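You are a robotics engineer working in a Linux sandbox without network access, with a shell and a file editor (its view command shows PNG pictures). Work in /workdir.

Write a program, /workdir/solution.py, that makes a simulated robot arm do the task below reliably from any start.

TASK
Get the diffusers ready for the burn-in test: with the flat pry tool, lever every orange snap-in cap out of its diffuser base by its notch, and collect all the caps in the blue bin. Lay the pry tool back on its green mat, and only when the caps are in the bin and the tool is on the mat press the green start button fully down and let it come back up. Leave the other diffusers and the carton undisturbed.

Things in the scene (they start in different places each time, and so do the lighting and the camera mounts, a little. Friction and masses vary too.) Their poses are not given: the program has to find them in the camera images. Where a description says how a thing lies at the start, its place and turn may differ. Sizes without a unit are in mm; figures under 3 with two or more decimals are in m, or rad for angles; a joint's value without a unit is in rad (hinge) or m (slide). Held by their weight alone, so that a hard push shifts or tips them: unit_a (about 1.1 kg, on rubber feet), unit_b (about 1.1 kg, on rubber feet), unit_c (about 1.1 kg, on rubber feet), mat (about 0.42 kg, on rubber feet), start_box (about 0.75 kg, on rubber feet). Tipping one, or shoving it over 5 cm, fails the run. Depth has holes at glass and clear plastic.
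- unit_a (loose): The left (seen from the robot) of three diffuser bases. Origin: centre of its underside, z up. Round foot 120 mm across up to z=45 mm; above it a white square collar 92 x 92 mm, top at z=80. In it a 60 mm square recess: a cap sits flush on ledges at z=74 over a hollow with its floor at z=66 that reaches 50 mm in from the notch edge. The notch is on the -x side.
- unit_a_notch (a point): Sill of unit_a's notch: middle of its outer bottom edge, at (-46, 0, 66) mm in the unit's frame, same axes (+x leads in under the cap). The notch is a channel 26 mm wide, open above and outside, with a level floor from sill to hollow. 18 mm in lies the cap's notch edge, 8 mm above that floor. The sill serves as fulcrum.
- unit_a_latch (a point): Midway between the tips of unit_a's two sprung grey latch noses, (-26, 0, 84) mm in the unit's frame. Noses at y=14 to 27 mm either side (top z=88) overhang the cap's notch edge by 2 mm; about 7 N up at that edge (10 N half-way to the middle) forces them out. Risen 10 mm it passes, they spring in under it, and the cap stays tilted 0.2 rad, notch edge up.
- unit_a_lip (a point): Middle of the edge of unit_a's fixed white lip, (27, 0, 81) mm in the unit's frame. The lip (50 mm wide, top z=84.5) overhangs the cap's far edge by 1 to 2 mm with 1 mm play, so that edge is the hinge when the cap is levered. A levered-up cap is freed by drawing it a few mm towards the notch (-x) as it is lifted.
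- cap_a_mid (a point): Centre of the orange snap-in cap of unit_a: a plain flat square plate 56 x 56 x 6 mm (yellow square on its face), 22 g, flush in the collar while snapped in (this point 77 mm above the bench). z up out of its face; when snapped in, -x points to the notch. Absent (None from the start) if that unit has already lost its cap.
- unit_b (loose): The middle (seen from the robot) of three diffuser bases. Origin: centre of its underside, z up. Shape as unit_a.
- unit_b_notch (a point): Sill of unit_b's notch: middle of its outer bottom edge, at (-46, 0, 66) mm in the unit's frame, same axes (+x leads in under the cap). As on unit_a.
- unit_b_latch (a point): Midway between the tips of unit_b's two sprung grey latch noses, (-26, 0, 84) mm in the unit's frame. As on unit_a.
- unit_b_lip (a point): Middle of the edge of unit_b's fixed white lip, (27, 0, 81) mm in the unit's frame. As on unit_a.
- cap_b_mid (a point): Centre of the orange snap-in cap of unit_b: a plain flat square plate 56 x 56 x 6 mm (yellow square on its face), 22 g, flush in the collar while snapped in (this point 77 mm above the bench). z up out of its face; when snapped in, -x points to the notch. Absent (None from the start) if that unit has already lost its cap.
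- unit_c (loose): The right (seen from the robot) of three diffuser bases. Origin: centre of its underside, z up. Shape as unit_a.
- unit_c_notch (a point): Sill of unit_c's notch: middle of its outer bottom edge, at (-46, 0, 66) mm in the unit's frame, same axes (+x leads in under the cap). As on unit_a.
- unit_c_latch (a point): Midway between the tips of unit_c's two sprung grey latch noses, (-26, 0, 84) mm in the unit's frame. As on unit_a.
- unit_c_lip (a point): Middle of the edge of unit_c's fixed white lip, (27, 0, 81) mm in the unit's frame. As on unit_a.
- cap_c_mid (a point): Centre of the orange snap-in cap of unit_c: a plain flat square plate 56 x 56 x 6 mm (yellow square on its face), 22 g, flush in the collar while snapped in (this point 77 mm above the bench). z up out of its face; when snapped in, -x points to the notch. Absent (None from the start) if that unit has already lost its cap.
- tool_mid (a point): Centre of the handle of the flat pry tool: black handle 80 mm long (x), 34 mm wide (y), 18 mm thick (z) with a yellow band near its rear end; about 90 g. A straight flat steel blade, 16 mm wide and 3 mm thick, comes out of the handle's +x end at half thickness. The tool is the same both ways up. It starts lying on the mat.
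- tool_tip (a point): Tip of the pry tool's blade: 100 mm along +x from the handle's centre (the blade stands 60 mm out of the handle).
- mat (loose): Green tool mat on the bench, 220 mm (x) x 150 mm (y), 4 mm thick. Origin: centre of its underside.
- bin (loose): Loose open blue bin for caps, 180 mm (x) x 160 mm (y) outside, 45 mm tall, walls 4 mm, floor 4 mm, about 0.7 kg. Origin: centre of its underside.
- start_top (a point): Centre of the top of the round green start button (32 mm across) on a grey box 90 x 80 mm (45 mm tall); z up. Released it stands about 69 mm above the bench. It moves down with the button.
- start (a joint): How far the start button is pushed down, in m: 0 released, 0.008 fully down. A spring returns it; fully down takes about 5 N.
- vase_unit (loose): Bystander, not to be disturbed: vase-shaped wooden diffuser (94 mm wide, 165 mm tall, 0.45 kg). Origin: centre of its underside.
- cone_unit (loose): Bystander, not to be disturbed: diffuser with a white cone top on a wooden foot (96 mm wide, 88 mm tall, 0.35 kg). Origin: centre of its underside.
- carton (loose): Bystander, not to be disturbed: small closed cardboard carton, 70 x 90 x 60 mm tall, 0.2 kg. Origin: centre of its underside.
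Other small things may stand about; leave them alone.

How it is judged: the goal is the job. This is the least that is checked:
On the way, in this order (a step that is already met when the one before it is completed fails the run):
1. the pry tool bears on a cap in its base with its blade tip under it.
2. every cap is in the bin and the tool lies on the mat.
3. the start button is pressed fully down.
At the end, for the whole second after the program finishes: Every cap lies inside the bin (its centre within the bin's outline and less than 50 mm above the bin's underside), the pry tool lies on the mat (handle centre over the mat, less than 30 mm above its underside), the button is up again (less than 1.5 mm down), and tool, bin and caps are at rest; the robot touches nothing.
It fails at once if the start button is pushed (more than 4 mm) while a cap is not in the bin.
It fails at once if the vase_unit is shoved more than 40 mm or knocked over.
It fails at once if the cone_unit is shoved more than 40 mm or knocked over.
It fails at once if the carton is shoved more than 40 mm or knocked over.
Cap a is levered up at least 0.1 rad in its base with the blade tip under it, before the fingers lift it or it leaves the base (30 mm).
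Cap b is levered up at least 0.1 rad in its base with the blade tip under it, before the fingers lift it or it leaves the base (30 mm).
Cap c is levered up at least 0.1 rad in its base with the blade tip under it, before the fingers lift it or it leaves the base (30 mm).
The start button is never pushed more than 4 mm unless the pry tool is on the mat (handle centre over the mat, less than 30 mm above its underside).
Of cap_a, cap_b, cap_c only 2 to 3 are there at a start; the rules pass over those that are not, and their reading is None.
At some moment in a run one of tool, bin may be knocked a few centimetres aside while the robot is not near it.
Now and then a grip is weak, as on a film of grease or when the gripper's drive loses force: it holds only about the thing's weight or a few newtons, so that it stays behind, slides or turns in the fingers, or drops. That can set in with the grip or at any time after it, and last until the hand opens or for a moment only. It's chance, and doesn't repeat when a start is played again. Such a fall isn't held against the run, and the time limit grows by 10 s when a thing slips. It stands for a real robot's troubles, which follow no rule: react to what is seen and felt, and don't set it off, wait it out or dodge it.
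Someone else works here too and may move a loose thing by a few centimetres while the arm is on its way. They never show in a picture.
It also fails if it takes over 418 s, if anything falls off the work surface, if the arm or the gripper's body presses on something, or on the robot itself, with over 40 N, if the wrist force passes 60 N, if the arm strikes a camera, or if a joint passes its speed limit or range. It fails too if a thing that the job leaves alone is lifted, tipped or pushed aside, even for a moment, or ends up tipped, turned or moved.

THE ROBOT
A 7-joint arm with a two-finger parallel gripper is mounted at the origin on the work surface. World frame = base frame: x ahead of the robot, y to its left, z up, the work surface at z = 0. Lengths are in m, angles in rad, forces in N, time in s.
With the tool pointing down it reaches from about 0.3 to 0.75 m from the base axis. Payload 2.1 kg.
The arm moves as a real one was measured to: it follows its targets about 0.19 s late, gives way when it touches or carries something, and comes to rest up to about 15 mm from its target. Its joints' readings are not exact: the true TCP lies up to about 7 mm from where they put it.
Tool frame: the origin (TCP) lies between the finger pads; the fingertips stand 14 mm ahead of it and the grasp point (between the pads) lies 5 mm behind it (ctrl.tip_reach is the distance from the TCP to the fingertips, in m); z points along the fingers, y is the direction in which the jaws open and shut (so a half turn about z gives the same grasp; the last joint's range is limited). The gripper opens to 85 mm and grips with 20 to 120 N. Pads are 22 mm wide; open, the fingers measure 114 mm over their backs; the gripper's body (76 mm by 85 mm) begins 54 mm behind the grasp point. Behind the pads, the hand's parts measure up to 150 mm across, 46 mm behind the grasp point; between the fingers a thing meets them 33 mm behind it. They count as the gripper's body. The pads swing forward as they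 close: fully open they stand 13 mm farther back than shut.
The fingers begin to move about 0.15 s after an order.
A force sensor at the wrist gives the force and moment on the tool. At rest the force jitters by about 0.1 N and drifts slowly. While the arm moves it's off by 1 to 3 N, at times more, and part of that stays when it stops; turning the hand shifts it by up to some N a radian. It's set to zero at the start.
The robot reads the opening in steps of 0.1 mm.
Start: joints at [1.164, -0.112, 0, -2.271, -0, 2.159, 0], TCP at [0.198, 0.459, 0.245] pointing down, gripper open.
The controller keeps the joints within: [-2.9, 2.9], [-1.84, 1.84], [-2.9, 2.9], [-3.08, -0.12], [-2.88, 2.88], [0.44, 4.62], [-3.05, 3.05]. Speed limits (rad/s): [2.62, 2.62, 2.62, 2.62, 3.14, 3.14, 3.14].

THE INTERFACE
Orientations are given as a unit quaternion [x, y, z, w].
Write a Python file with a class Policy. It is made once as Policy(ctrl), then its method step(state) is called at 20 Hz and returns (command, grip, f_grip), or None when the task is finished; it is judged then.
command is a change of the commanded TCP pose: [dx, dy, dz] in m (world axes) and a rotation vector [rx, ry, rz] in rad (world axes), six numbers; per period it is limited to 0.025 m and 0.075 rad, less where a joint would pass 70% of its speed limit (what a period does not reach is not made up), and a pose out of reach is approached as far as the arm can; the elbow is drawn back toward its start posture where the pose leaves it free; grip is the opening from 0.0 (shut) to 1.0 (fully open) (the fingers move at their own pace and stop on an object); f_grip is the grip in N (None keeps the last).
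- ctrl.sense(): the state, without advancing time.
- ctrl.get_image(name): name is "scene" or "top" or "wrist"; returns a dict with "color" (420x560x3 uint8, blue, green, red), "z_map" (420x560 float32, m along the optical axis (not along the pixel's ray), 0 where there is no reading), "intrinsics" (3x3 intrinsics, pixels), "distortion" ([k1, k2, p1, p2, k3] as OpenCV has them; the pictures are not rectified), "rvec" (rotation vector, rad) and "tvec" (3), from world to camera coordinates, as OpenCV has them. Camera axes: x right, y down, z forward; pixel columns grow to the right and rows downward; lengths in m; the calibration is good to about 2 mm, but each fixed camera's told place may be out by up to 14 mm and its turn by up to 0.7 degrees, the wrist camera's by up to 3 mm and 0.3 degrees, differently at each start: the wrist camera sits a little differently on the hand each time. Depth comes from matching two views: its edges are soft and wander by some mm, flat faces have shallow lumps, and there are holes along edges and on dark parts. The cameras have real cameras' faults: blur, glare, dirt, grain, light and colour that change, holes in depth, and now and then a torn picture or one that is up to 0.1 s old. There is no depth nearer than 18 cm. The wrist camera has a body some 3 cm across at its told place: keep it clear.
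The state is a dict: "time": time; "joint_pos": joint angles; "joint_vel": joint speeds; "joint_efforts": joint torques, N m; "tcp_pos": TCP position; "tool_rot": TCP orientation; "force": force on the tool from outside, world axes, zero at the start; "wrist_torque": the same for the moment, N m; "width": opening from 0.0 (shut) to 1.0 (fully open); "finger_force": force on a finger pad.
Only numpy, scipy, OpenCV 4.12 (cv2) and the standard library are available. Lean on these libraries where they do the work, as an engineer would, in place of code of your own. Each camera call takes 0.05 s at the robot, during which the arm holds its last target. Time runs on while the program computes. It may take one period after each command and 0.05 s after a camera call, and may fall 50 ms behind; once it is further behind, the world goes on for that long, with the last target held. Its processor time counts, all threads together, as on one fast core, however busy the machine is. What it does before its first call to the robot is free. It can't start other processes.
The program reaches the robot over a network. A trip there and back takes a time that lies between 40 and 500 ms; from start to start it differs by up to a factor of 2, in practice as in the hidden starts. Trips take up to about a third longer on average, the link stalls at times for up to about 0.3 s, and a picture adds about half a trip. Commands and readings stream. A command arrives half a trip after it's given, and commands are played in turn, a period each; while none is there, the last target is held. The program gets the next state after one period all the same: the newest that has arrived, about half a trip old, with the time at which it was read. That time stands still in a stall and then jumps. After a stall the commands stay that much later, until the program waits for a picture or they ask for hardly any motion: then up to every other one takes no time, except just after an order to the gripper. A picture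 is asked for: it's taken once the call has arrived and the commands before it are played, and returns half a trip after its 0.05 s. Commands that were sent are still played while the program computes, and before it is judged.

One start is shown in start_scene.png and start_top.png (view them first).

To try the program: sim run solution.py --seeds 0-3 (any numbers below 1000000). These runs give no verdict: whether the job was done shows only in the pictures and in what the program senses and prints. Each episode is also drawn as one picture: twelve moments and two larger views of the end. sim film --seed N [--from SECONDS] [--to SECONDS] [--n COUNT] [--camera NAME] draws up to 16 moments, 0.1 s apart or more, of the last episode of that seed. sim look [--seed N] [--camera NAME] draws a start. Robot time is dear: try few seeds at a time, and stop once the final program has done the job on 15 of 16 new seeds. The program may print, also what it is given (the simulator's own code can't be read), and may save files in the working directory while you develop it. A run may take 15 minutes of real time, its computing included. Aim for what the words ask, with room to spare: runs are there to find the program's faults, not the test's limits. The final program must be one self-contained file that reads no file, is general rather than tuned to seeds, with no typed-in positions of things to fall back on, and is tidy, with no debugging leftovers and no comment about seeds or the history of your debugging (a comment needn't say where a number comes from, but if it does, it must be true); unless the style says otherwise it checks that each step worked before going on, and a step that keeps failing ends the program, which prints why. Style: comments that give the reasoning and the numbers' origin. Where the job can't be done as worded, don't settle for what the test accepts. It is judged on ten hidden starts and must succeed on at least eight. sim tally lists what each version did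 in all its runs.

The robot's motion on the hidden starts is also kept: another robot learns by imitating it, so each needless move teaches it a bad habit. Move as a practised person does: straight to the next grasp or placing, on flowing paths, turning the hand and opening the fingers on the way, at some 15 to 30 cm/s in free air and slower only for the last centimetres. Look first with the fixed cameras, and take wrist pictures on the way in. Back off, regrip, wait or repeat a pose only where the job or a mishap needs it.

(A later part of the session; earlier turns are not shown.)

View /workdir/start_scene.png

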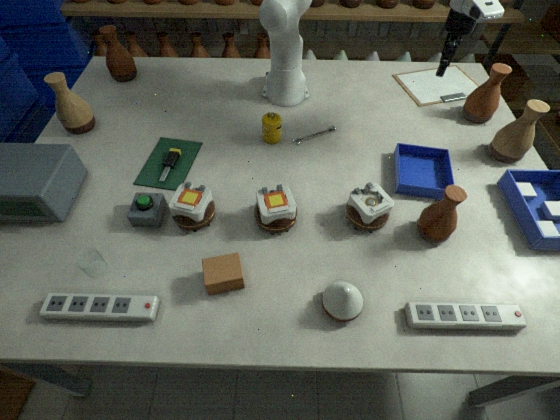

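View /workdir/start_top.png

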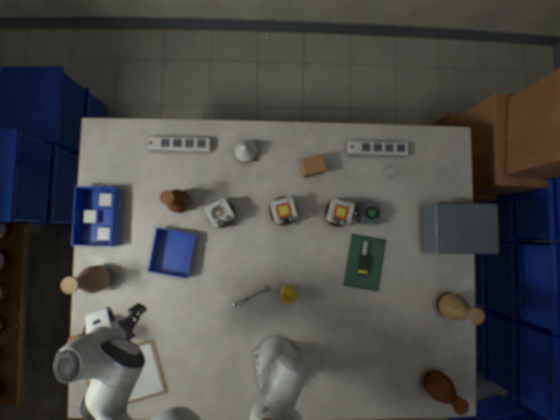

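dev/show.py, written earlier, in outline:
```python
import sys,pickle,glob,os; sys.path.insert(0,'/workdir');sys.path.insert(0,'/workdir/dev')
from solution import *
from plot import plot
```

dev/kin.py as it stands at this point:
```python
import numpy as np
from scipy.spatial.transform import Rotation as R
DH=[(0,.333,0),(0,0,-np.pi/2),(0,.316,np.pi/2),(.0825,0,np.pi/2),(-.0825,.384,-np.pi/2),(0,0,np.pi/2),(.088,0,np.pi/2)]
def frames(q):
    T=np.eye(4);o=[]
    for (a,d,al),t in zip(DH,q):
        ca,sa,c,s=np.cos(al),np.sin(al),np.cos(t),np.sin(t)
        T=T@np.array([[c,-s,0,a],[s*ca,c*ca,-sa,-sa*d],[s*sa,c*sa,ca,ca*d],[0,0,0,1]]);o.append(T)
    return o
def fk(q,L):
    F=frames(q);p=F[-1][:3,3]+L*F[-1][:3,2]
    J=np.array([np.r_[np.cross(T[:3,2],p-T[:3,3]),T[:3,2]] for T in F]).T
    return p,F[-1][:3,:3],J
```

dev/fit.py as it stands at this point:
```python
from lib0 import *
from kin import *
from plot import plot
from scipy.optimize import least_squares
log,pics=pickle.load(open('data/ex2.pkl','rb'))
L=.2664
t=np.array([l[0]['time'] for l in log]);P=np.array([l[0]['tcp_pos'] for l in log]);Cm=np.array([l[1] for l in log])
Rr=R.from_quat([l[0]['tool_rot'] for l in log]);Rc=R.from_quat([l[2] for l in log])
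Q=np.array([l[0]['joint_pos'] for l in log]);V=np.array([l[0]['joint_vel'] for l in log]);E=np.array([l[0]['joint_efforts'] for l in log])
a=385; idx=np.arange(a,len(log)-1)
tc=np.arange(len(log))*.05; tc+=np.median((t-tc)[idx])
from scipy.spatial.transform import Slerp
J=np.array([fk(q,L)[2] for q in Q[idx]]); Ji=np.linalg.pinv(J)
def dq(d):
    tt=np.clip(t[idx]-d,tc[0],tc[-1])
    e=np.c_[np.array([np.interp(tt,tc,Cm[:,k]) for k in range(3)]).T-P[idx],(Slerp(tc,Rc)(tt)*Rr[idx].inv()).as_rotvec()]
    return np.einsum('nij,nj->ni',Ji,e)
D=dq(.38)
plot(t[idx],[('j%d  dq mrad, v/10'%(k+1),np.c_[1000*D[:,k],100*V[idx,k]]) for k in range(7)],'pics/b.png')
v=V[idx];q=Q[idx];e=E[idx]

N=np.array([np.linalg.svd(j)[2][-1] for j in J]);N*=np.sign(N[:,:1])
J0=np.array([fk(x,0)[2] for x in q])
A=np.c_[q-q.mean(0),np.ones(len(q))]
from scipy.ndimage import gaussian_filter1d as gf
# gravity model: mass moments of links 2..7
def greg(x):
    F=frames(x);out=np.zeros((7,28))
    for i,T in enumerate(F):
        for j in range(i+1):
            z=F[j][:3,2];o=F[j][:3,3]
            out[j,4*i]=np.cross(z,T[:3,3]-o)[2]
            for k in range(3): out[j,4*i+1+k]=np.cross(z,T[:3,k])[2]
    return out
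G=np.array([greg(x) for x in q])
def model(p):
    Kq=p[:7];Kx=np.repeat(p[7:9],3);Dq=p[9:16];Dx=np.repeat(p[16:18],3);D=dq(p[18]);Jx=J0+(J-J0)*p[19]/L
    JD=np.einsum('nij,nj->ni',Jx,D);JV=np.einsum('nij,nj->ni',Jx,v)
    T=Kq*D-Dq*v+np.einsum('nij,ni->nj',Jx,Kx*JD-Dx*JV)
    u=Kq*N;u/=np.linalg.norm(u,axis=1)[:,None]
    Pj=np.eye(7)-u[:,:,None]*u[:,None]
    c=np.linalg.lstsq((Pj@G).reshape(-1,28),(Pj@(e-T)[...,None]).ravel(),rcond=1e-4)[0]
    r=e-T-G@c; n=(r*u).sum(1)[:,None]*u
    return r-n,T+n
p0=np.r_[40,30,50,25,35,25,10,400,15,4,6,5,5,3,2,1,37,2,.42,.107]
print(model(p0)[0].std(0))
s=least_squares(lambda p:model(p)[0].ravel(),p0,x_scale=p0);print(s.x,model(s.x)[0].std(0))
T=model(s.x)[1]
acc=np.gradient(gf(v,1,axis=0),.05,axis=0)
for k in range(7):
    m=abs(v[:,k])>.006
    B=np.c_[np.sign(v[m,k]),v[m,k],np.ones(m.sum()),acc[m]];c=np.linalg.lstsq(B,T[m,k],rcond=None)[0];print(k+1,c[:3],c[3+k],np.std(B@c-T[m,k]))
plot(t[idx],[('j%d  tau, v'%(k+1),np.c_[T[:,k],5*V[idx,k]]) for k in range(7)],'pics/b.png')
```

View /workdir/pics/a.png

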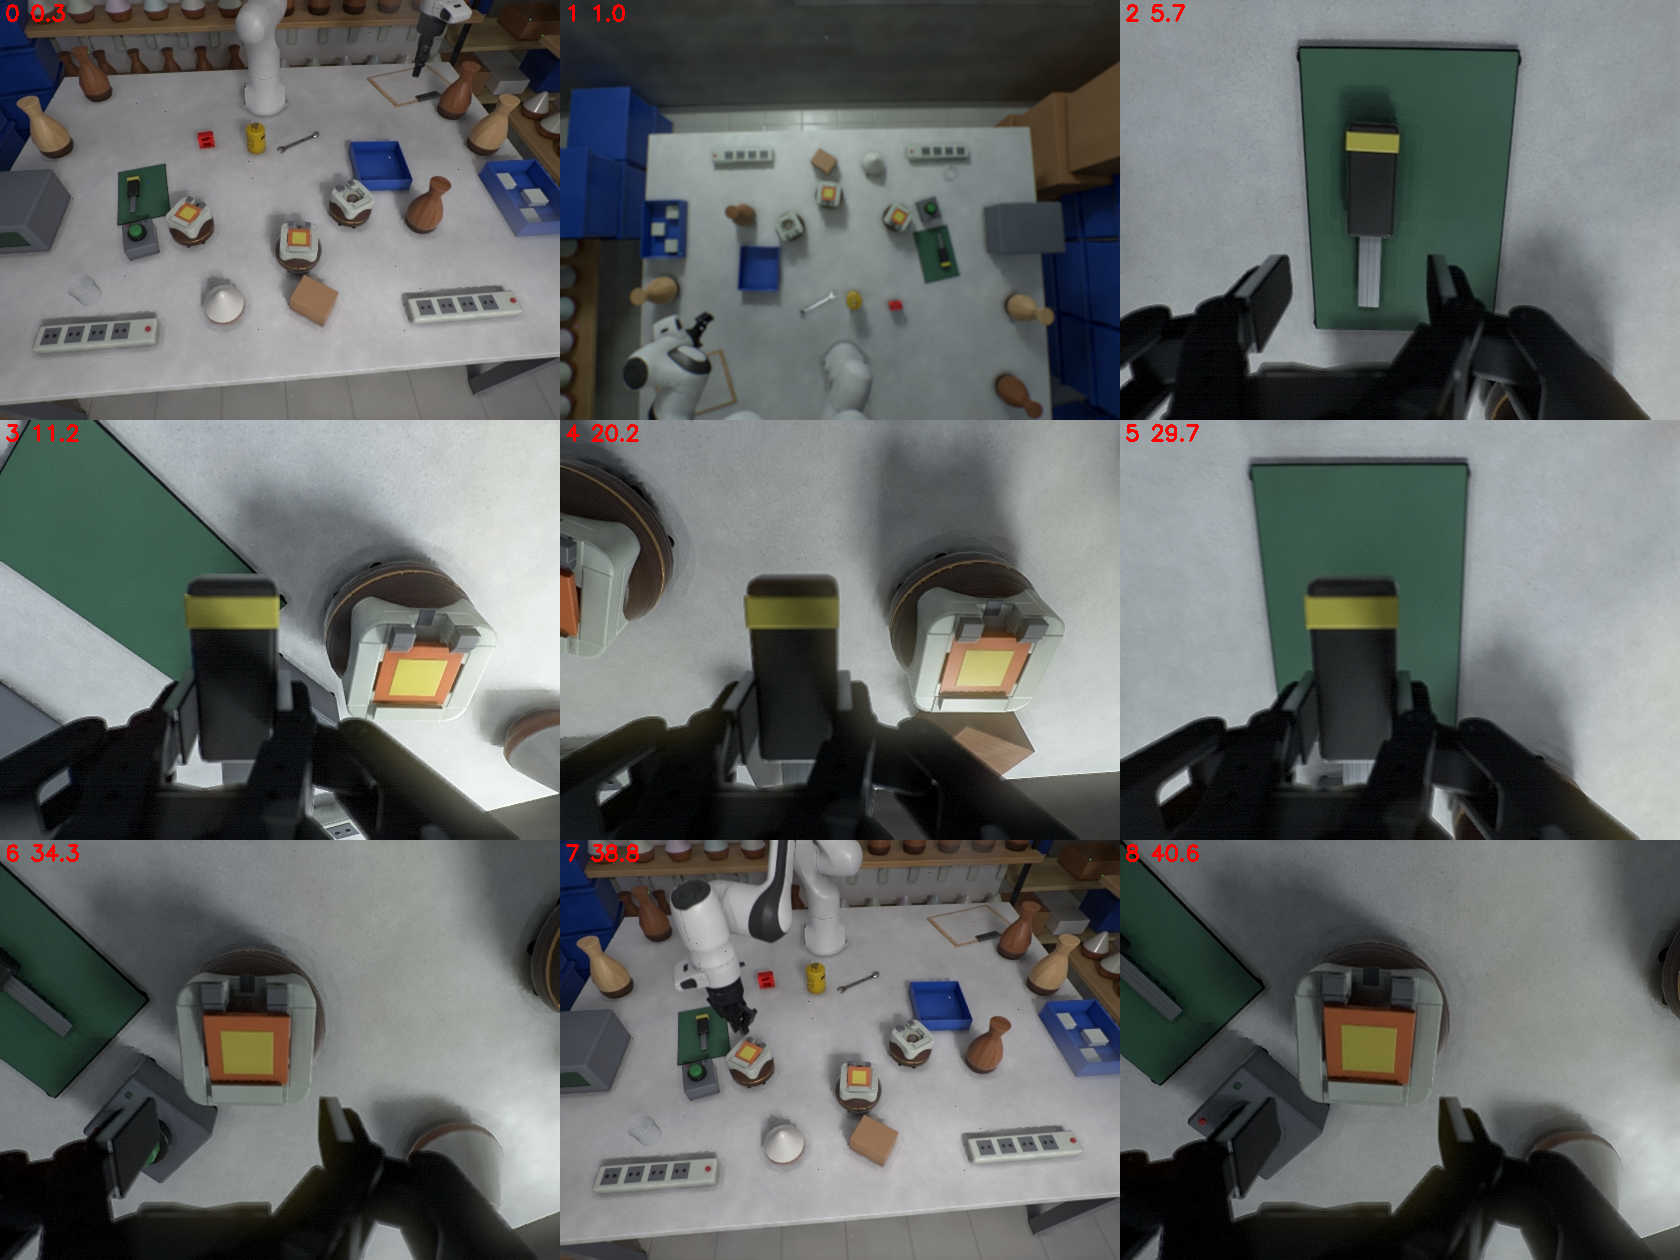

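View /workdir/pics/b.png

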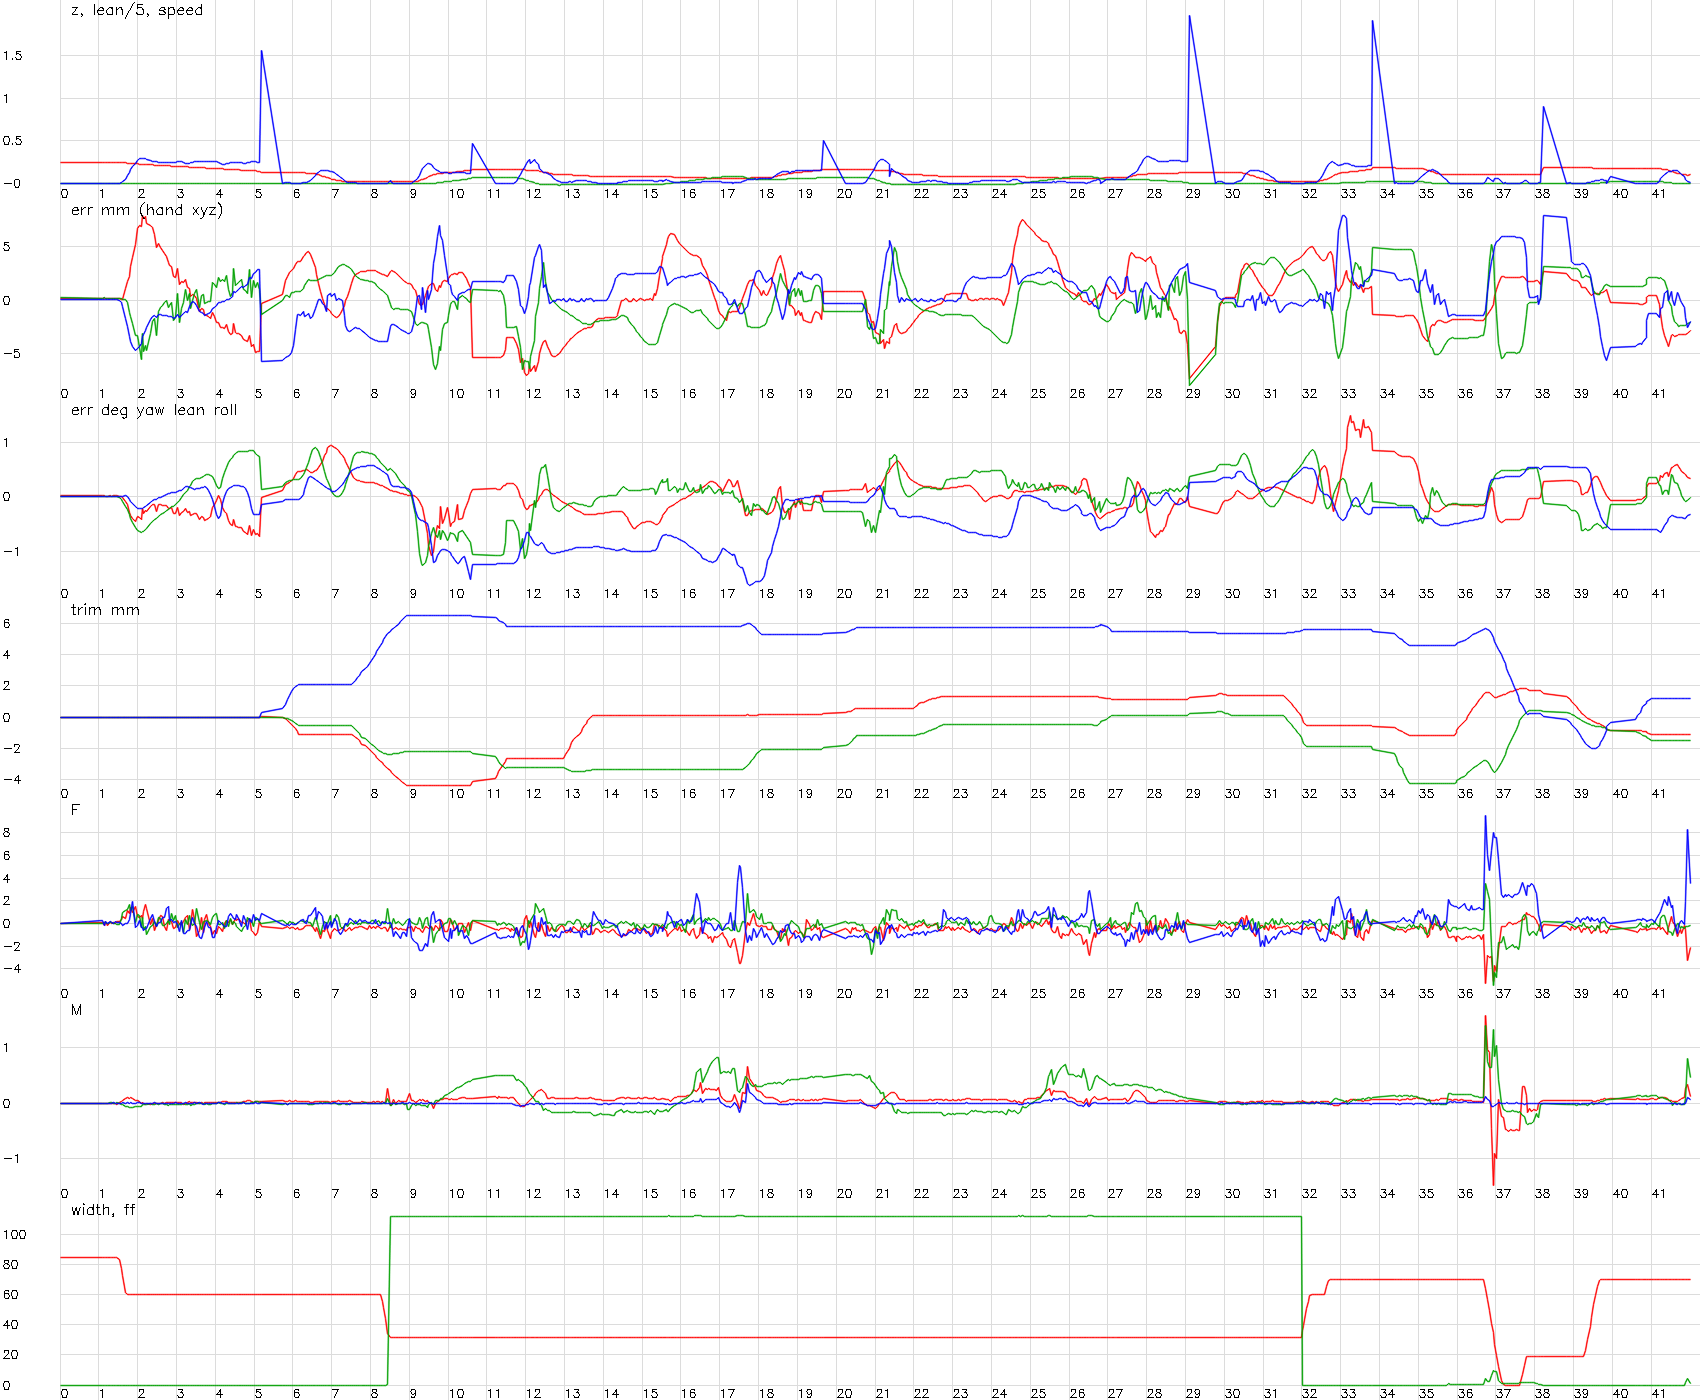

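```bash
cd /workdir; cat > dev/t3.py <<'E'
from show import *
log,pics,said=load('-')
for k in (3,4,5):
    v=View('wrist',pics[k][1]);a=Arm(pics[k][2]);print(band_in_hand(v,a.pose),log[pics[k][3]+2][7])
v=View('wrist',pics[6][1]);c=nearest(find_caps(v),[.58,-.23],.1);print(c,v.bench_z(c.pos))
p=Policy(None);g,f=p.plan_cap_grasp(v,c,.07);print(g,fingertip_floor(v,g[:3],g[3],.07))
x,y,z=((v.near(c.pos,.06)-np.r_[c.pos[:2],0])@axes(g[3])).T
for yy in np.arange(-.046,.047,.004): print('%.0f %.1f'%(yy*1000,1000*np.median(z[(abs(x+.014)<.005)&(abs(y-yy)<.001)])),end=' | ')
print()
for l in log:
    if 35.2<l[0]['time']<37.3: print('%.2f'%l[0]['time'],(l[2][:3]-np.r_[c.pos[:2],0])@axes(g[3])*1000,(l[1][:3]-np.r_[c.pos[:2],0])@axes(g[3])*1000,l[0]['force']@axes(g[3]),l[0]['wrist_torque']@axes(g[3]),'%.1f %.1f'%(l[0]['width']*85,l[0]['finger_force']))
E
python3 dev/t3.py; sim film --seed 1 --from 35.4 --to 37.2 --n 12 --camera wrist
```

```text
[-0.0393 -0.0011  0.0036] [ 0.0867 -0.0011 -0.0066]
[-0.039  -0.0016  0.0044] [ 0.087  -0.0016 -0.0066]
[-0.0343  0.01    0.0035] [ 0.0917  0.01   -0.0066]
Thing(pos=array([ 0.5786, -0.2371,  0.0906]), yaw=np.float64(-0.5725130410781026), normal=array([ 0.1479, -0.0758,  0.9861])) 0.00494116024924824
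[ 0.567  -0.2296  0.0944 -0.5725  0.      0.    ] 0.08607734739780426
-46 85.4 | -42 84.8 | -38 84.9 | -34 85.0 | -30 85.6 | -26 92.7 | -22 93.2 | -18 93.2 | -14 93.3 | -10 92.9 | -6 93.5 | -2 93.0 | 2 93.1 | 6 93.0 | 10 92.8 | 14 92.6 | 18 92.5 | 22 92.4 | 26 92.1 | 30 84.5 | 34 84.5 | 38 84.3 | 42 84.1 | 46 73.3 | 
35.23 [-14.4323  -8.313  157.3043] [-13.78   -10.0426 101.5257] [-1.2391 -0.9556  0.7638] [ 0.0567  0.0564 -0.0019] 70.0 0.0
35.27 [-14.7044 -10.1032 151.4631] [-13.78   -10.0426 101.2612] [-0.9538 -0.4448  0.5978] [ 0.0569  0.0632 -0.0038] 70.0 0.0
35.33 [-14.8441 -11.9782 143.9368] [-13.78   -10.0426 101.2039] [ 0.2967 -0.3145  0.1814] [0.0535 0.0135 0.0045] 70.0 0.0
35.37 [-15.2849 -13.2882 137.4269] [-13.78   -10.0426 101.2039] [-0.5131  0.1439 -0.1057] [ 0.0471 -0.0215 -0.0039] 70.0 0.0
35.42 [-15.8336 -14.5565 128.4603] [-13.78   -10.0426 101.2039] [0.0466 0.8211 0.6886] [ 0.0472 -0.0077 -0.0096] 70.0 0.0
35.48 [-15.7215 -15.0464 121.2857] [-13.78   -10.0426 101.2039] [-0.1336 -0.1809  0.6558] [ 0.063  -0.0284 -0.0086] 70.0 0.0
35.52 [-15.712  -15.1802 114.8007] [-13.78   -10.0426 101.2039] [ 0.2399 -0.2073  0.2049] [ 0.0585 -0.0113 -0.0077] 70.0 0.0
35.58 [-15.7467 -14.9524 108.5767] [-13.78   -10.0426 101.2039] [-0.5688 -0.4859 -0.2543] [ 0.0782 -0.0173 -0.0082] 70.0 0.0
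35.62 [-15.8015 -14.6688 105.1243] [-13.78   -10.0426 101.2039] [-0.2729 -0.4659 -0.262 ] [ 0.0822 -0.0249 -0.0047] 70.0 0.0
35.67 [-15.8733 -14.3572 102.5139] [-13.78   -10.0426 101.2039] [-0.2513  0.2226 -0.09  ] [ 0.0825 -0.0172 -0.0108] 70.0 0.0
35.72 [-15.9224 -14.0328 100.4688] [-13.78   -10.0426 101.2039] [-0.592  -0.173   0.0763] [ 0.081  -0.024  -0.0007] 70.0 0.0
35.77 [-15.8023 -13.7314  99.6311] [-13.78   -10.0426 101.2039] [-1.2218 -0.5776  2.1029] [0.0658 0.1835 0.0144] 70.0 1.2
35.82 [-15.6989 -13.6476  99.7515] [-13.78   -10.0426 101.2039] [-1.2628 -0.6576  1.6665] [0.0697 0.1855 0.0317] 70.0 0.5
35.88 [-15.6462 -13.606   99.8   ] [-13.78   -10.0426 101.2039] [-1.1364 -0.3479  1.5629] [0.0507 0.151  0.0153] 70.0 0.4
35.93 [-15.6418 -13.6276  99.7963] [-13.78   -10.0426 101.2039] [-1.1151 -0.3607  1.4787] [0.0639 0.1588 0.0276] 70.0 0.4
35.98 [-15.6474 -13.6303  99.7888] [-13.78   -10.0426 101.2039] [-1.6159 -0.3471  1.4849] [0.0732 0.1587 0.0148] 70.0 0.5
35.99 [-15.6516 -13.6252  99.7864] [-13.78   -10.0426 101.2039] [-1.1618 -0.5283  1.536 ] [0.0646 0.1607 0.0189] 70.0 0.4
36.03 [-15.649  -13.6235  99.7854] [-13.78   -10.0426 101.2039] [-1.1453 -0.4413  1.3584] [0.0576 0.161  0.0175] 70.0 0.4
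36.12 [-15.6519 -13.6199  99.7842] [-13.78   -10.0426 101.2039] [-1.4263 -0.468   1.4984] [0.0674 0.1532 0.0183] 70.0 0.4
36.18 [-15.6465 -13.6293  99.7834] [-13.78   -10.0426 101.2039] [-1.3055 -0.3672  1.7837] [0.0491 0.163  0.0256] 70.0 0.4
36.23 [-15.6501 -13.6192  99.784 ] [-13.78   -10.0426 101.2039] [-1.11   -0.377   1.3411] [0.0571 0.1594 0.0258] 70.0 0.4
36.27 [-15.6571 -13.6193  99.7741] [-13.78   -10.0426 101.2039] [-1.2638 -0.4316  1.2498] [0.05   0.1579 0.0185] 70.0 0.4
36.32 [-15.6535 -13.6113  99.7768] [-13.78   -10.0426 101.2039] [-1.1571 -0.5515  1.1592] [0.0446 0.1504 0.0166] 70.0 0.4
36.38 [-15.6547 -13.6107  99.7755] [-13.78   -10.0426 101.2039] [-1.2515 -0.4974  1.6163] [0.0485 0.1506 0.0171] 70.0 0.4
36.41 [-15.6537 -13.6158  99.7731] [-13.78   -10.0426 101.2039] [-1.3144 -0.4244  1.2081] [0.0392 0.1403 0.0196] 70.0 0.4
36.48 [-15.6627 -13.5834  99.7734] [-13.78   -10.0426 101.2039] [-1.1897 -0.3883  1.2012] [0.0297 0.1199 0.0102] 70.0 0.4
36.52 [-15.6641 -13.5477  99.7729] [-13.78   -10.0426 101.2039] [-1.0946 -0.4944  1.3289] [0.0246 0.1216 0.0091] 70.0 0.4
36.58 [-15.6782 -13.4953  99.766 ] [-13.78   -10.0426 101.2039] [-1.0104 -0.6359  1.4397] [0.0263 0.0986 0.0099] 70.0 0.4
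36.63 [-15.6694 -13.4151  99.7752] [-13.78   -10.0426 101.2039] [-1.3742 -0.6221  1.2067] [0.0295 0.1028 0.0083] 70.0 0.4
36.67 [-15.671  -13.3509  99.7721] [-13.78   -10.0426 101.2039] [-0.9508 -0.5505  1.1981] [0.0231 0.1063 0.0264] 70.0 0.3
36.73 [-15.4537 -12.3207 100.2496] [-13.78   -10.0426 101.2039] [-5.2668  3.5335  9.5642] [1.6001 1.3944 0.1258] 64.2 4.7
36.77 [-15.1592  -9.0693 101.9797] [-13.78   -10.0426 101.2039] [-2.8387  2.8208  6.0537] [0.9667 0.7548 0.0733] 57.1 2.5
36.83 [-14.8951  -6.3733 103.6092] [-13.78   -10.0426 101.2039] [-3.0252  2.1469  4.6954] [0.9159 0.6527 0.0475] 49.6 2.0
36.88 [-14.6076  -4.8276 104.8375] [-13.78   -10.0426 101.2039] [-2.8547 -2.0988  6.4091] [-0.4558  0.6536 -0.0501] 40.9 6.5
36.92 [-14.181   -5.6316 105.5376] [-13.78   -10.0426 101.2039] [-5.057  -5.4186  8.0516] [-1.4785  1.3248 -0.0526] 34.6 10.0
36.98 [-13.4585  -8.2641 106.2317] [-13.78   -10.0426 101.2039] [-3.6684 -4.2583  7.6195] [-0.9007  0.8443 -0.0357] 27.1 8.9
37.02 [-12.749  -11.3336 106.6984] [-13.78   -10.0426 101.2039] [-4.2444 -4.6968  7.5783] [-0.9958  1.0571 -0.0229] 19.6 9.2
37.08 [-12.2213 -14.1411 106.8508] [-13.78   -10.0426 101.2039] [-2.2707 -1.6376  5.6383] [0.0682 0.4276 0.0075] 12.1 3.1
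37.13 [-11.5464 -15.5333 107.2188] [-13.78   -10.0426 101.2039] [-0.2904 -1.6995  2.5654] [-0.2329 -0.0097 -0.0062] 3.3 1.0
37.18 [-11.5729 -15.4398 107.1727] [-13.78   -10.0426 101.2039] [-0.2735 -1.1357  2.3323] [-0.2569 -0.118   0.    ] 0.1 1.1
37.23 [-11.6349 -15.0819 107.1662] [-13.78   -10.0426 101.2039] [-0.3147 -1.9591  2.5814] [-0.4769 -0.1245  0.0009] 0.0 1.1
37.28 [-11.648  -15.0288 107.1632] [-13.78   -10.0426 101.2039] [-0.1809 -2.3139  2.4198] [-0.4729 -0.1447  0.0074] 0.0 1.1
picture: /workdir/pics/part_0_1.png
```

```bash
cd /workdir; cat > dev/fit2.py <<'E'
from show import *
d=pickle.load(open(sorted(glob.glob('data/start_*'))[0],'rb'));im=d['wrist'][0];v=View('wrist',im);a=Arm(d['st']);F=axes(*a.pose[3:])
print((v.eye-a.pose[:3])@F,F.T@v.R.T,Rotation.from_matrix(F.T@v.R.T).as_euler('ZYX'))
Q0=np.array([1.164,-0.112,0,-2.271,0,2.159,0])
def get(f):
    log=pickle.load(open(f,'rb'))[0]
    st=[l[0] for l in log]
    if len(log[0])==4: P=np.array([l[1] for l in log]);Rc=Rotation.from_quat([l[2] for l in log])
    else:
        P=st[0]['tcp_pos']+np.cumsum([l[5][:3] for l in log],0);r=Rotation.from_quat(st[0]['tool_rot']);Rc=[]
        for l in log: r=Rotation.from_rotvec(l[5][3:])*r;Rc.append(r)
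        Rc=Rotation.concatenate(Rc)
    return st,P,Rc
if __name__=='__main__':
  for f in ['data/ex1.pkl','data/ex2.pkl']+glob.glob('data/r_222660*'):
    st,P,Rc=get(f);Q=np.array([s['joint_pos'] for s in st]);t=np.array([s['time'] for s in st])
    N=np.array([np.linalg.svd(jacobians(q)[0])[2][-1] for q in Q]);N*=np.sign(N[:,:1])
    a=((Q0-Q)*N).sum(1);nu=np.r_[0,(np.diff(Q,axis=0)*N[1:]).sum(1)]
    W=np.array([0,0,1,0,0,0,0]);b=((Q0-Q)*N*W).sum(1)
    plot(np.arange(len(t))/20,[('n.(q0-q), q3',np.c_[a,Q[:,2]]),('nu',np.clip(ndimage.gaussian_filter1d(nu,2)*20,-.2,.2)),('q',Q[:,[0,4,6]])],'pics/n_%s.png'%f[5:8],H=170)
  cv2.imwrite('pics/b.png',np.vstack([cv2.imread('pics/n_%s.png'%k) for k in('ex1','ex2','r_2')]))
E
python3 dev/fit2.py
```

View /workdir/pics/b.png

```text
[-0.0692  0.0164  0.1282] [[ 0.0006  0.9626  0.2708]
 [ 1.     -0.0006  0.    ]
 [ 0.0002  0.2708 -0.9626]] [ 1.5702 -0.0002  2.8674]
```

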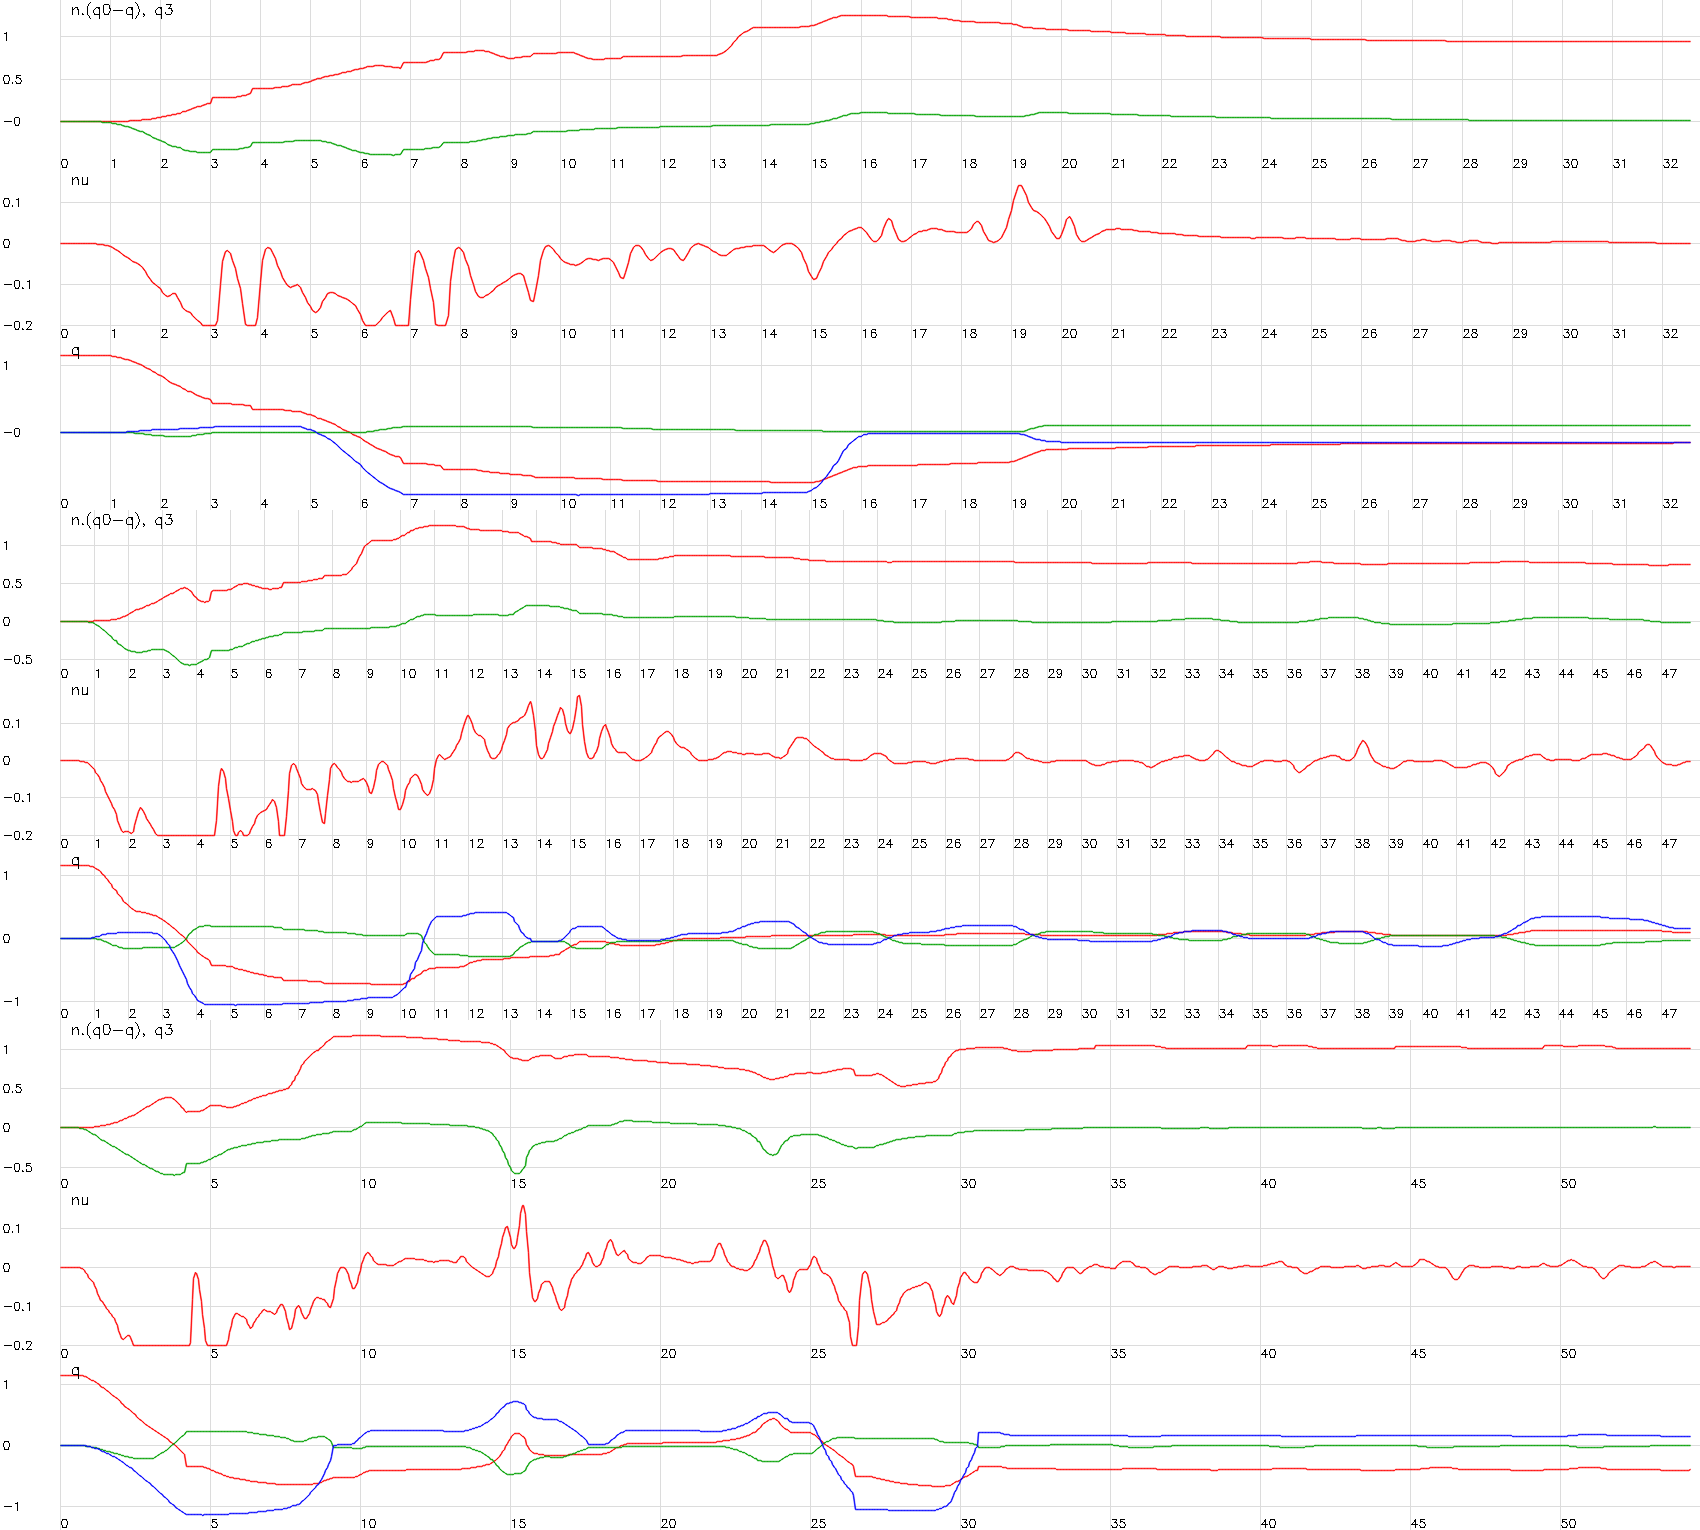

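```bash
cd /workdir; cat > dev/fit3.py <<'E'
from fit2 import *
from kin import fk,frames
from scipy.optimize import least_squares
FL=np.diag([1.,1,1])
def replica(st,P,Rc,k):
    q=st[0]['joint_pos'].copy();out=[]
    for p,r in zip(P,Rc.as_matrix()):
        for it in range(2):
            x,Rm,J=fk(q,.2664);Ji=np.linalg.pinv(J)
            e=np.r_[p-x,cv2.Rodrigues(r@Rm.T)[0].ravel()]
            q=q+Ji@e
            if it==0: q=q+(np.eye(7)-Ji@J)[:,2]*(-q[2])*k
        out.append(q)
    return np.array(out)
runs=[get(f) for f in ['data/ex1.pkl','data/ex2.pkl']+glob.glob('data/r_222660*')]
for k in (.02,.025,.03):
    o=[]
    for st,P,Rc in runs:
        Q=np.array([s['joint_pos'] for s in st]);D=replica(st,P,Rc,k);o.append(np.median(abs(D[:-11,2]-Q[11:,2])))
    print(k,np.array(o))
rows=[]
for st,P,Rc in runs:
    D=replica(st,P,Rc,.025);t=np.array([s['time'] for s in st]);cut=np.r_[0,np.flatnonzero(np.diff(t)>.3)+1,len(t)]
    for a,b in zip(cut[:-1],cut[1:]):
        if b-a<40: continue
        i=np.arange(a+14,b);off=np.median(t[i]-i*.05)
        i=[j for j in i if np.linalg.norm(st[j]['force'])<2.5 and np.linalg.norm(st[j]['wrist_torque'])<.7 and st[j]['finger_force']<1 and abs(st[j]['joint_vel']).max()<.5]
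        if len(i)>20: rows.append((D,off,[st[j] for j in i]))
S=sum([r[2] for r in rows],[]);q=np.array([s['joint_pos'] for s in S]);v=np.array([s['joint_vel'] for s in S]);e=np.array([s['joint_efforts'] for s in S]);print(len(S))
Jf=np.array([jacobians(x)[1] for x in q])
def greg(x):
    F=frames(x);out=np.zeros((7,28))
    for i,T in enumerate(F):
        for j in range(i+1):
            z=F[j][:3,2];o=F[j][:3,3]
            out[j,4*i]=np.cross(z,T[:3,3]-o)[2]
            for k in range(3): out[j,4*i+1+k]=np.cross(z,T[:3,k])[2]
    return out
G=np.array([greg(x) for x in q]).reshape(-1,28);Gi=np.linalg.pinv(G,1e-5)
def tau(p):
    qd=np.vstack([np.array([np.interp([s['time']-d for s in ss],off+np.arange(len(D))*.05,D[:,k]) for k in range(7)]).T for (D,off,ss),d in zip(rows,p[18:])])
    E=qd-q
    return p[:7]*E-p[9:16]*v+np.einsum('nij,ni->nj',Jf,np.repeat(p[7:9],3)*np.einsum('nij,nj->ni',Jf,E)-np.repeat(p[16:18],3)*np.einsum('nij,nj->ni',Jf,v))
def res(p):
    r=(e-tau(p)).ravel();return r-G@(Gi@r)
p0=np.r_[40,30,50,25,35,25,10,400,15,4,6,5,5,3,2,1,37,2,[.47]*len(rows)]
s=least_squares(res,p0,x_scale=p0,loss='soft_l1',f_scale=.1);print(s.x,res(s.x).reshape(-1,7).std(0))
T=tau(s.x)
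for k in range(7):
    m=abs(v[:,k])>.006
    B=np.c_[np.sign(v[m,k]),v[m,k],np.ones(m.sum())];c=np.linalg.lstsq(B,T[m,k],rcond=None)[0];print(k+1,c,np.std(B@c-T[m,k]))
plot(np.arange(len(q))/20,[('j%d  tau, v'%(k+1),np.c_[np.clip(T[:,k],-3,3),np.clip(10*v[:,k],-2,2),q[:,k]-q[:,k].mean()]) for k in range(7)],'pics/b.png')
E
python3 dev/fit3.py
```

View /workdir/pics/b.png

```text
[-0.0692  0.0164  0.1282] [[ 0.0006  0.9626  0.2708]
 [ 1.     -0.0006  0.    ]
 [ 0.0002  0.2708 -0.9626]] [ 1.5702 -0.0002  2.8674]
0.02 [0.0552 0.0157 0.0237]
0.025 [0.0334 0.0126 0.0239]
0.03 [0.0168 0.0101 0.0169]
1080
[ -2.4703  25.6119   1.1282  23.4525   7.7027  24.7195   5.9286 418.8257  15.4068  -1.8914   5.0238  -2.3255   4.5799  -2.9461   2.6809   0.36    43.2096   2.0795
   0.4782   0.4677   0.4754   0.4742   0.4412   0.4792   0.4678   0.4698   0.4526] [0.4636 0.2159 0.4836 0.1508 0.4426 0.0887 0.1926]
1 [ 0.5178  0.0794 -0.2012] 0.45530266969435096
2 [ 1.0273  1.376  -0.8084] 0.7041393047429488
3 [ 0.3296  1.122  -0.056 ] 0.537805105348076
4 [ 0.7427 -0.4887  0.3697] 0.31036838170451786
5 [0.2422 3.6287 0.0686] 0.33825652474270684
6 [ 0.7669 -1.9021 -0.0937] 0.21527436324522628
7 [ 0.1718  0.5859 -0.0851] 0.15731365266108668
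```

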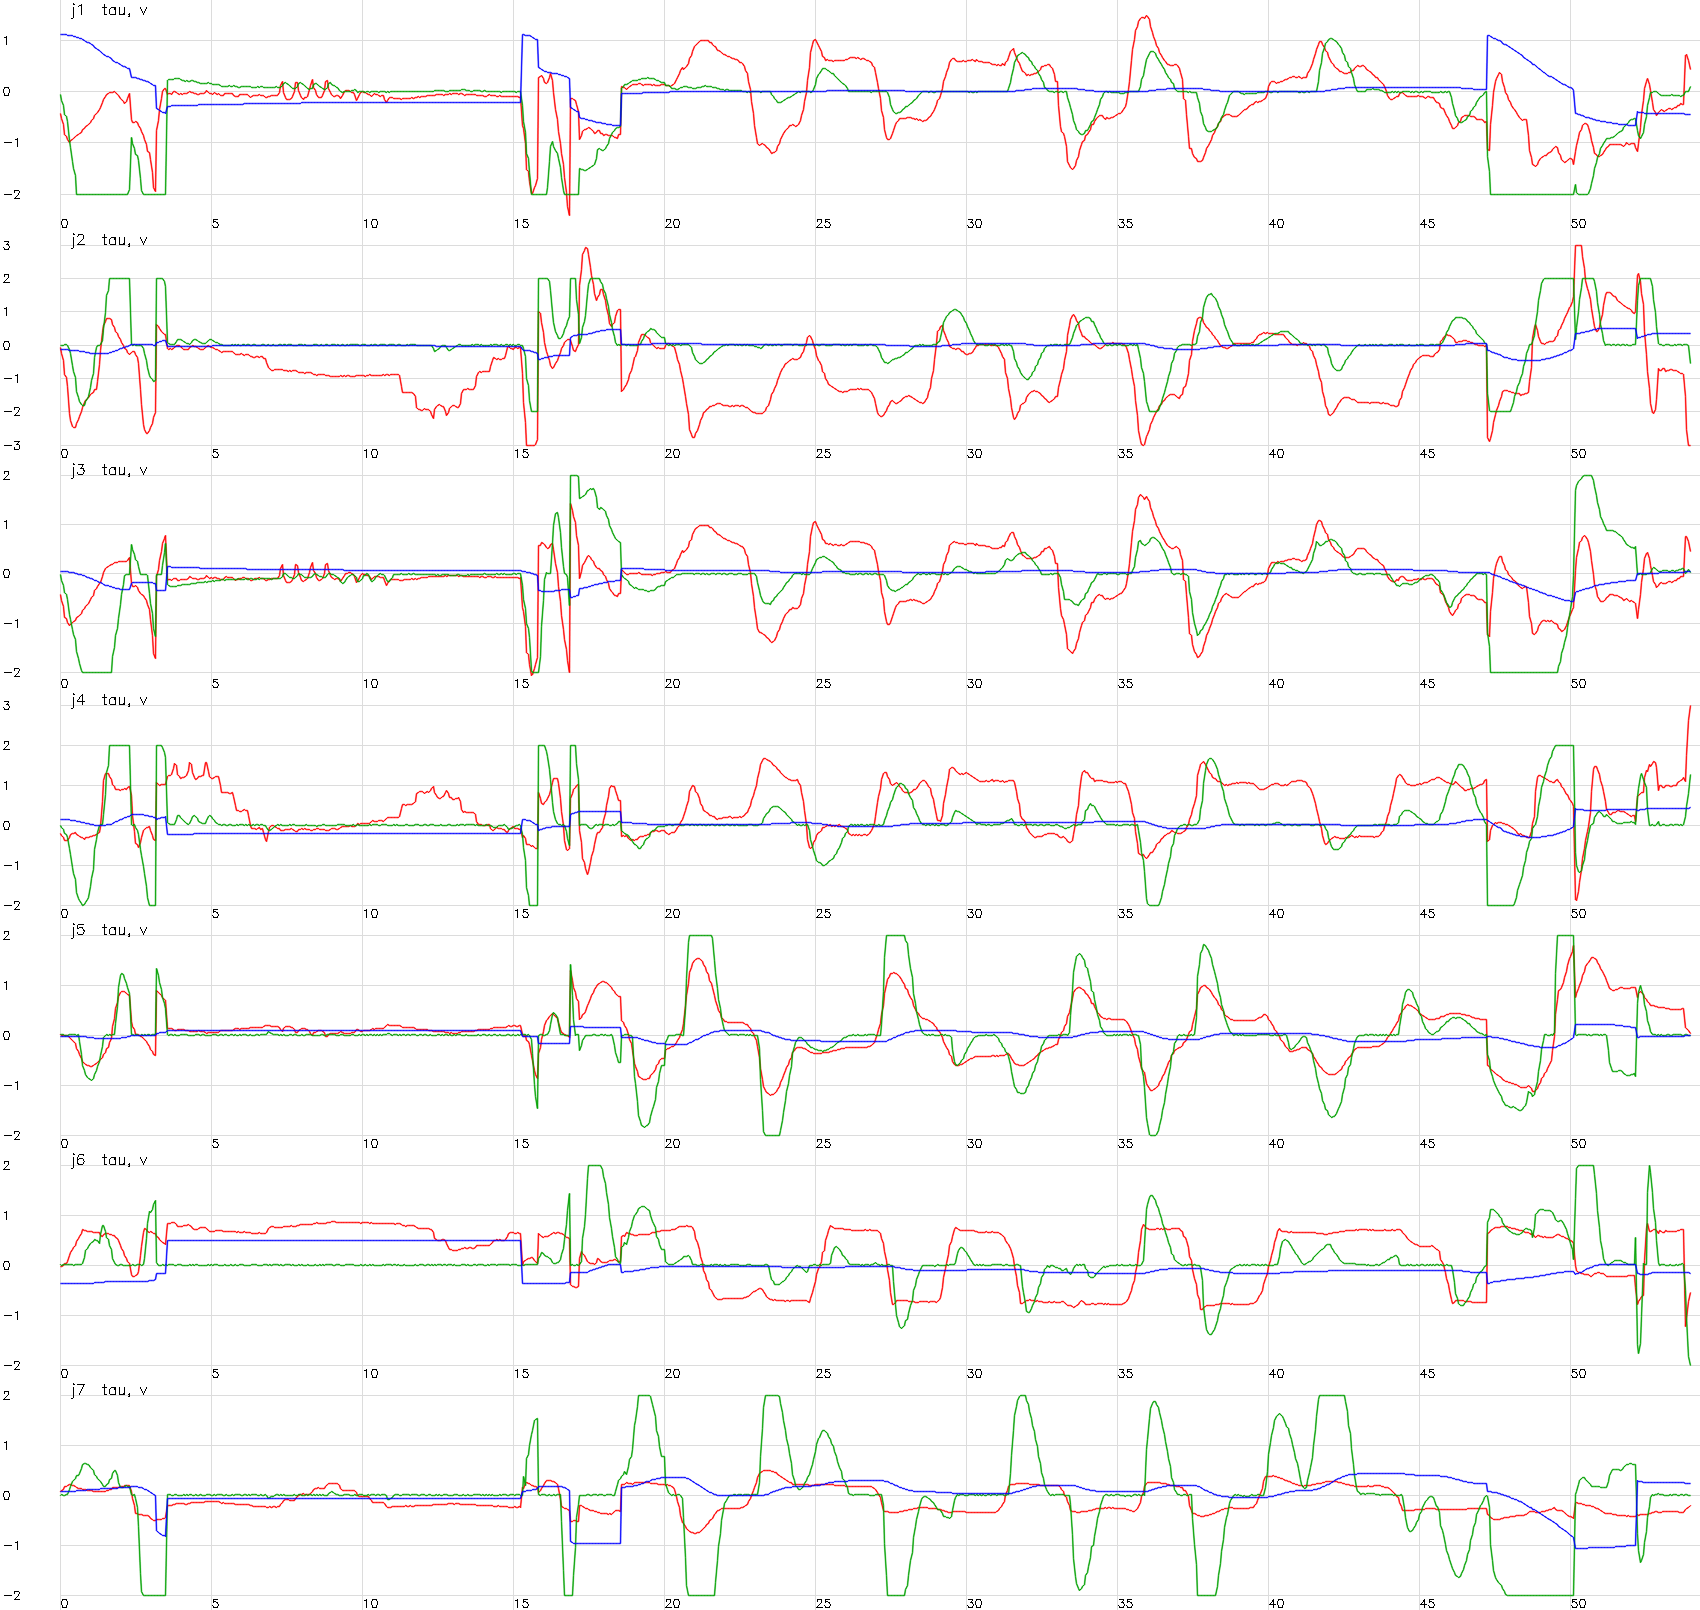

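```bash
cd /workdir; python3 - <<'E'
s=open('dev/fit3.py').read()
s=s.replace("for k in (.02,.025,.03):","for k in ():").replace("D=replica(st,P,Rc,.025)","D=replica(st,P,Rc,float(sys.argv[1]))")
open('dev/fit3.py','w').write(s)
E
for k in .033 .037 .04 .045; do echo $k; python3 dev/fit3.py $k | tail -9; done
```

```text
.033
[ 19.015   27.8921  13.7432  22.7954  20.3644  25.3844   9.3426 404.4324  13.6306  -2.9172   5.3096  -5.4089   3.4574   0.1068   2.8166   0.9325  45.4509   1.772
   0.4866   0.4706   0.4624   0.4809   0.4258   0.4851   0.4806   0.4542   0.4481] [0.5436 0.1835 0.4433 0.1691 0.3864 0.0772 0.1688]
1 [0.4487 0.5356 0.0715] 0.5420209264293208
2 [ 0.9846  0.6928 -0.8608] 0.6279611569513248
3 [ 0.4113  1.3604 -0.1358] 0.6187378334952317
4 [ 0.7528 -0.2708  0.3979] 0.2913389725371713
5 [0.4534 2.1436 0.1393] 0.43513944081484357
6 [ 0.7177 -0.4718 -0.063 ] 0.09422159650001083
7 [ 0.2425  0.3335 -0.0881] 0.15037159259651833
.037
[ 31.9668  29.9995  28.2629  23.7831  26.4779  26.0269  10.0832 384.7713  12.706   -0.4469   5.8109  -2.8212   3.916    1.5379   2.871    1.0907  42.2045   1.6857
   0.4838   0.4702   0.4743   0.4789   0.422    0.4843   0.4768   0.4511   0.4488] [0.4896 0.1759 0.3958 0.154  0.32   0.0702 0.1318]
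1 [0.5933 0.3805 0.1387] 0.5641033762253335
2 [ 0.9861  0.5254 -0.8507] 0.6151248182809356
3 [ 0.5523  0.4173 -0.2233] 0.6583917273893758
4 [ 0.7471 -0.2061  0.3786] 0.27746697630012906
5 [0.5778 1.5263 0.1474] 0.374103314256365
6 [ 0.7111 -0.0963 -0.0609] 0.06902918286474295
7 [ 0.2685  0.2391 -0.0788] 0.12177713594110241
.04
[ 31.8271  30.5506  31.2993  24.7788  30.1894  25.9692  10.004  380.0689  13.064    2.3006   6.2188   0.466    4.7904   2.4123   2.672    1.144   37.9887   1.7668
   0.4782   0.4703   0.4829   0.4744   0.4284   0.4832   0.4701   0.4575   0.4536] [0.399  0.158  0.354  0.1271 0.2491 0.061  0.1032]
1 [ 0.6848 -0.1191  0.09  ] 0.5101394554009308
2 [ 0.9967  0.3933 -0.852 ] 0.5984183013293565
3 [ 0.6367 -0.1575 -0.2026] 0.5972319496308053
4 [ 0.7465 -0.218   0.3727] 0.2546812820475783
5 [0.6714 1.166  0.1386] 0.3033465361490969
6 [ 0.7171  0.0523 -0.0547] 0.055233171366644726
7 [ 0.2829  0.183  -0.0703] 0.10002882861387288
.045
[ 29.782   29.8203  30.0238  25.7295  32.6652  25.247    8.8213 389.4839  15.0833   5.6742   6.4604   4.511    5.8747   3.108    2.1061   1.0426  32.0088   2.0676
   0.474    0.4708   0.4872   0.4715   0.449    0.4865   0.4617   0.4756   0.4669] [0.329  0.1376 0.3189 0.1098 0.1735 0.0641 0.0778]
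1 [ 0.795  -0.3538  0.009 ] 0.51099141039641
2 [ 1.0084  0.2388 -0.8754] 0.5673655936729164
3 [ 0.7134 -0.4989 -0.1317] 0.5098515348235664
4 [ 0.7386 -0.0929  0.3885] 0.23793794658951886
5 [0.7751 0.6496 0.1022] 0.2152058723424978
6 [ 0.7364  0.1856 -0.0368] 0.060499354958556795
7 [ 0.2856  0.1443 -0.0605] 0.08455575547634517
```

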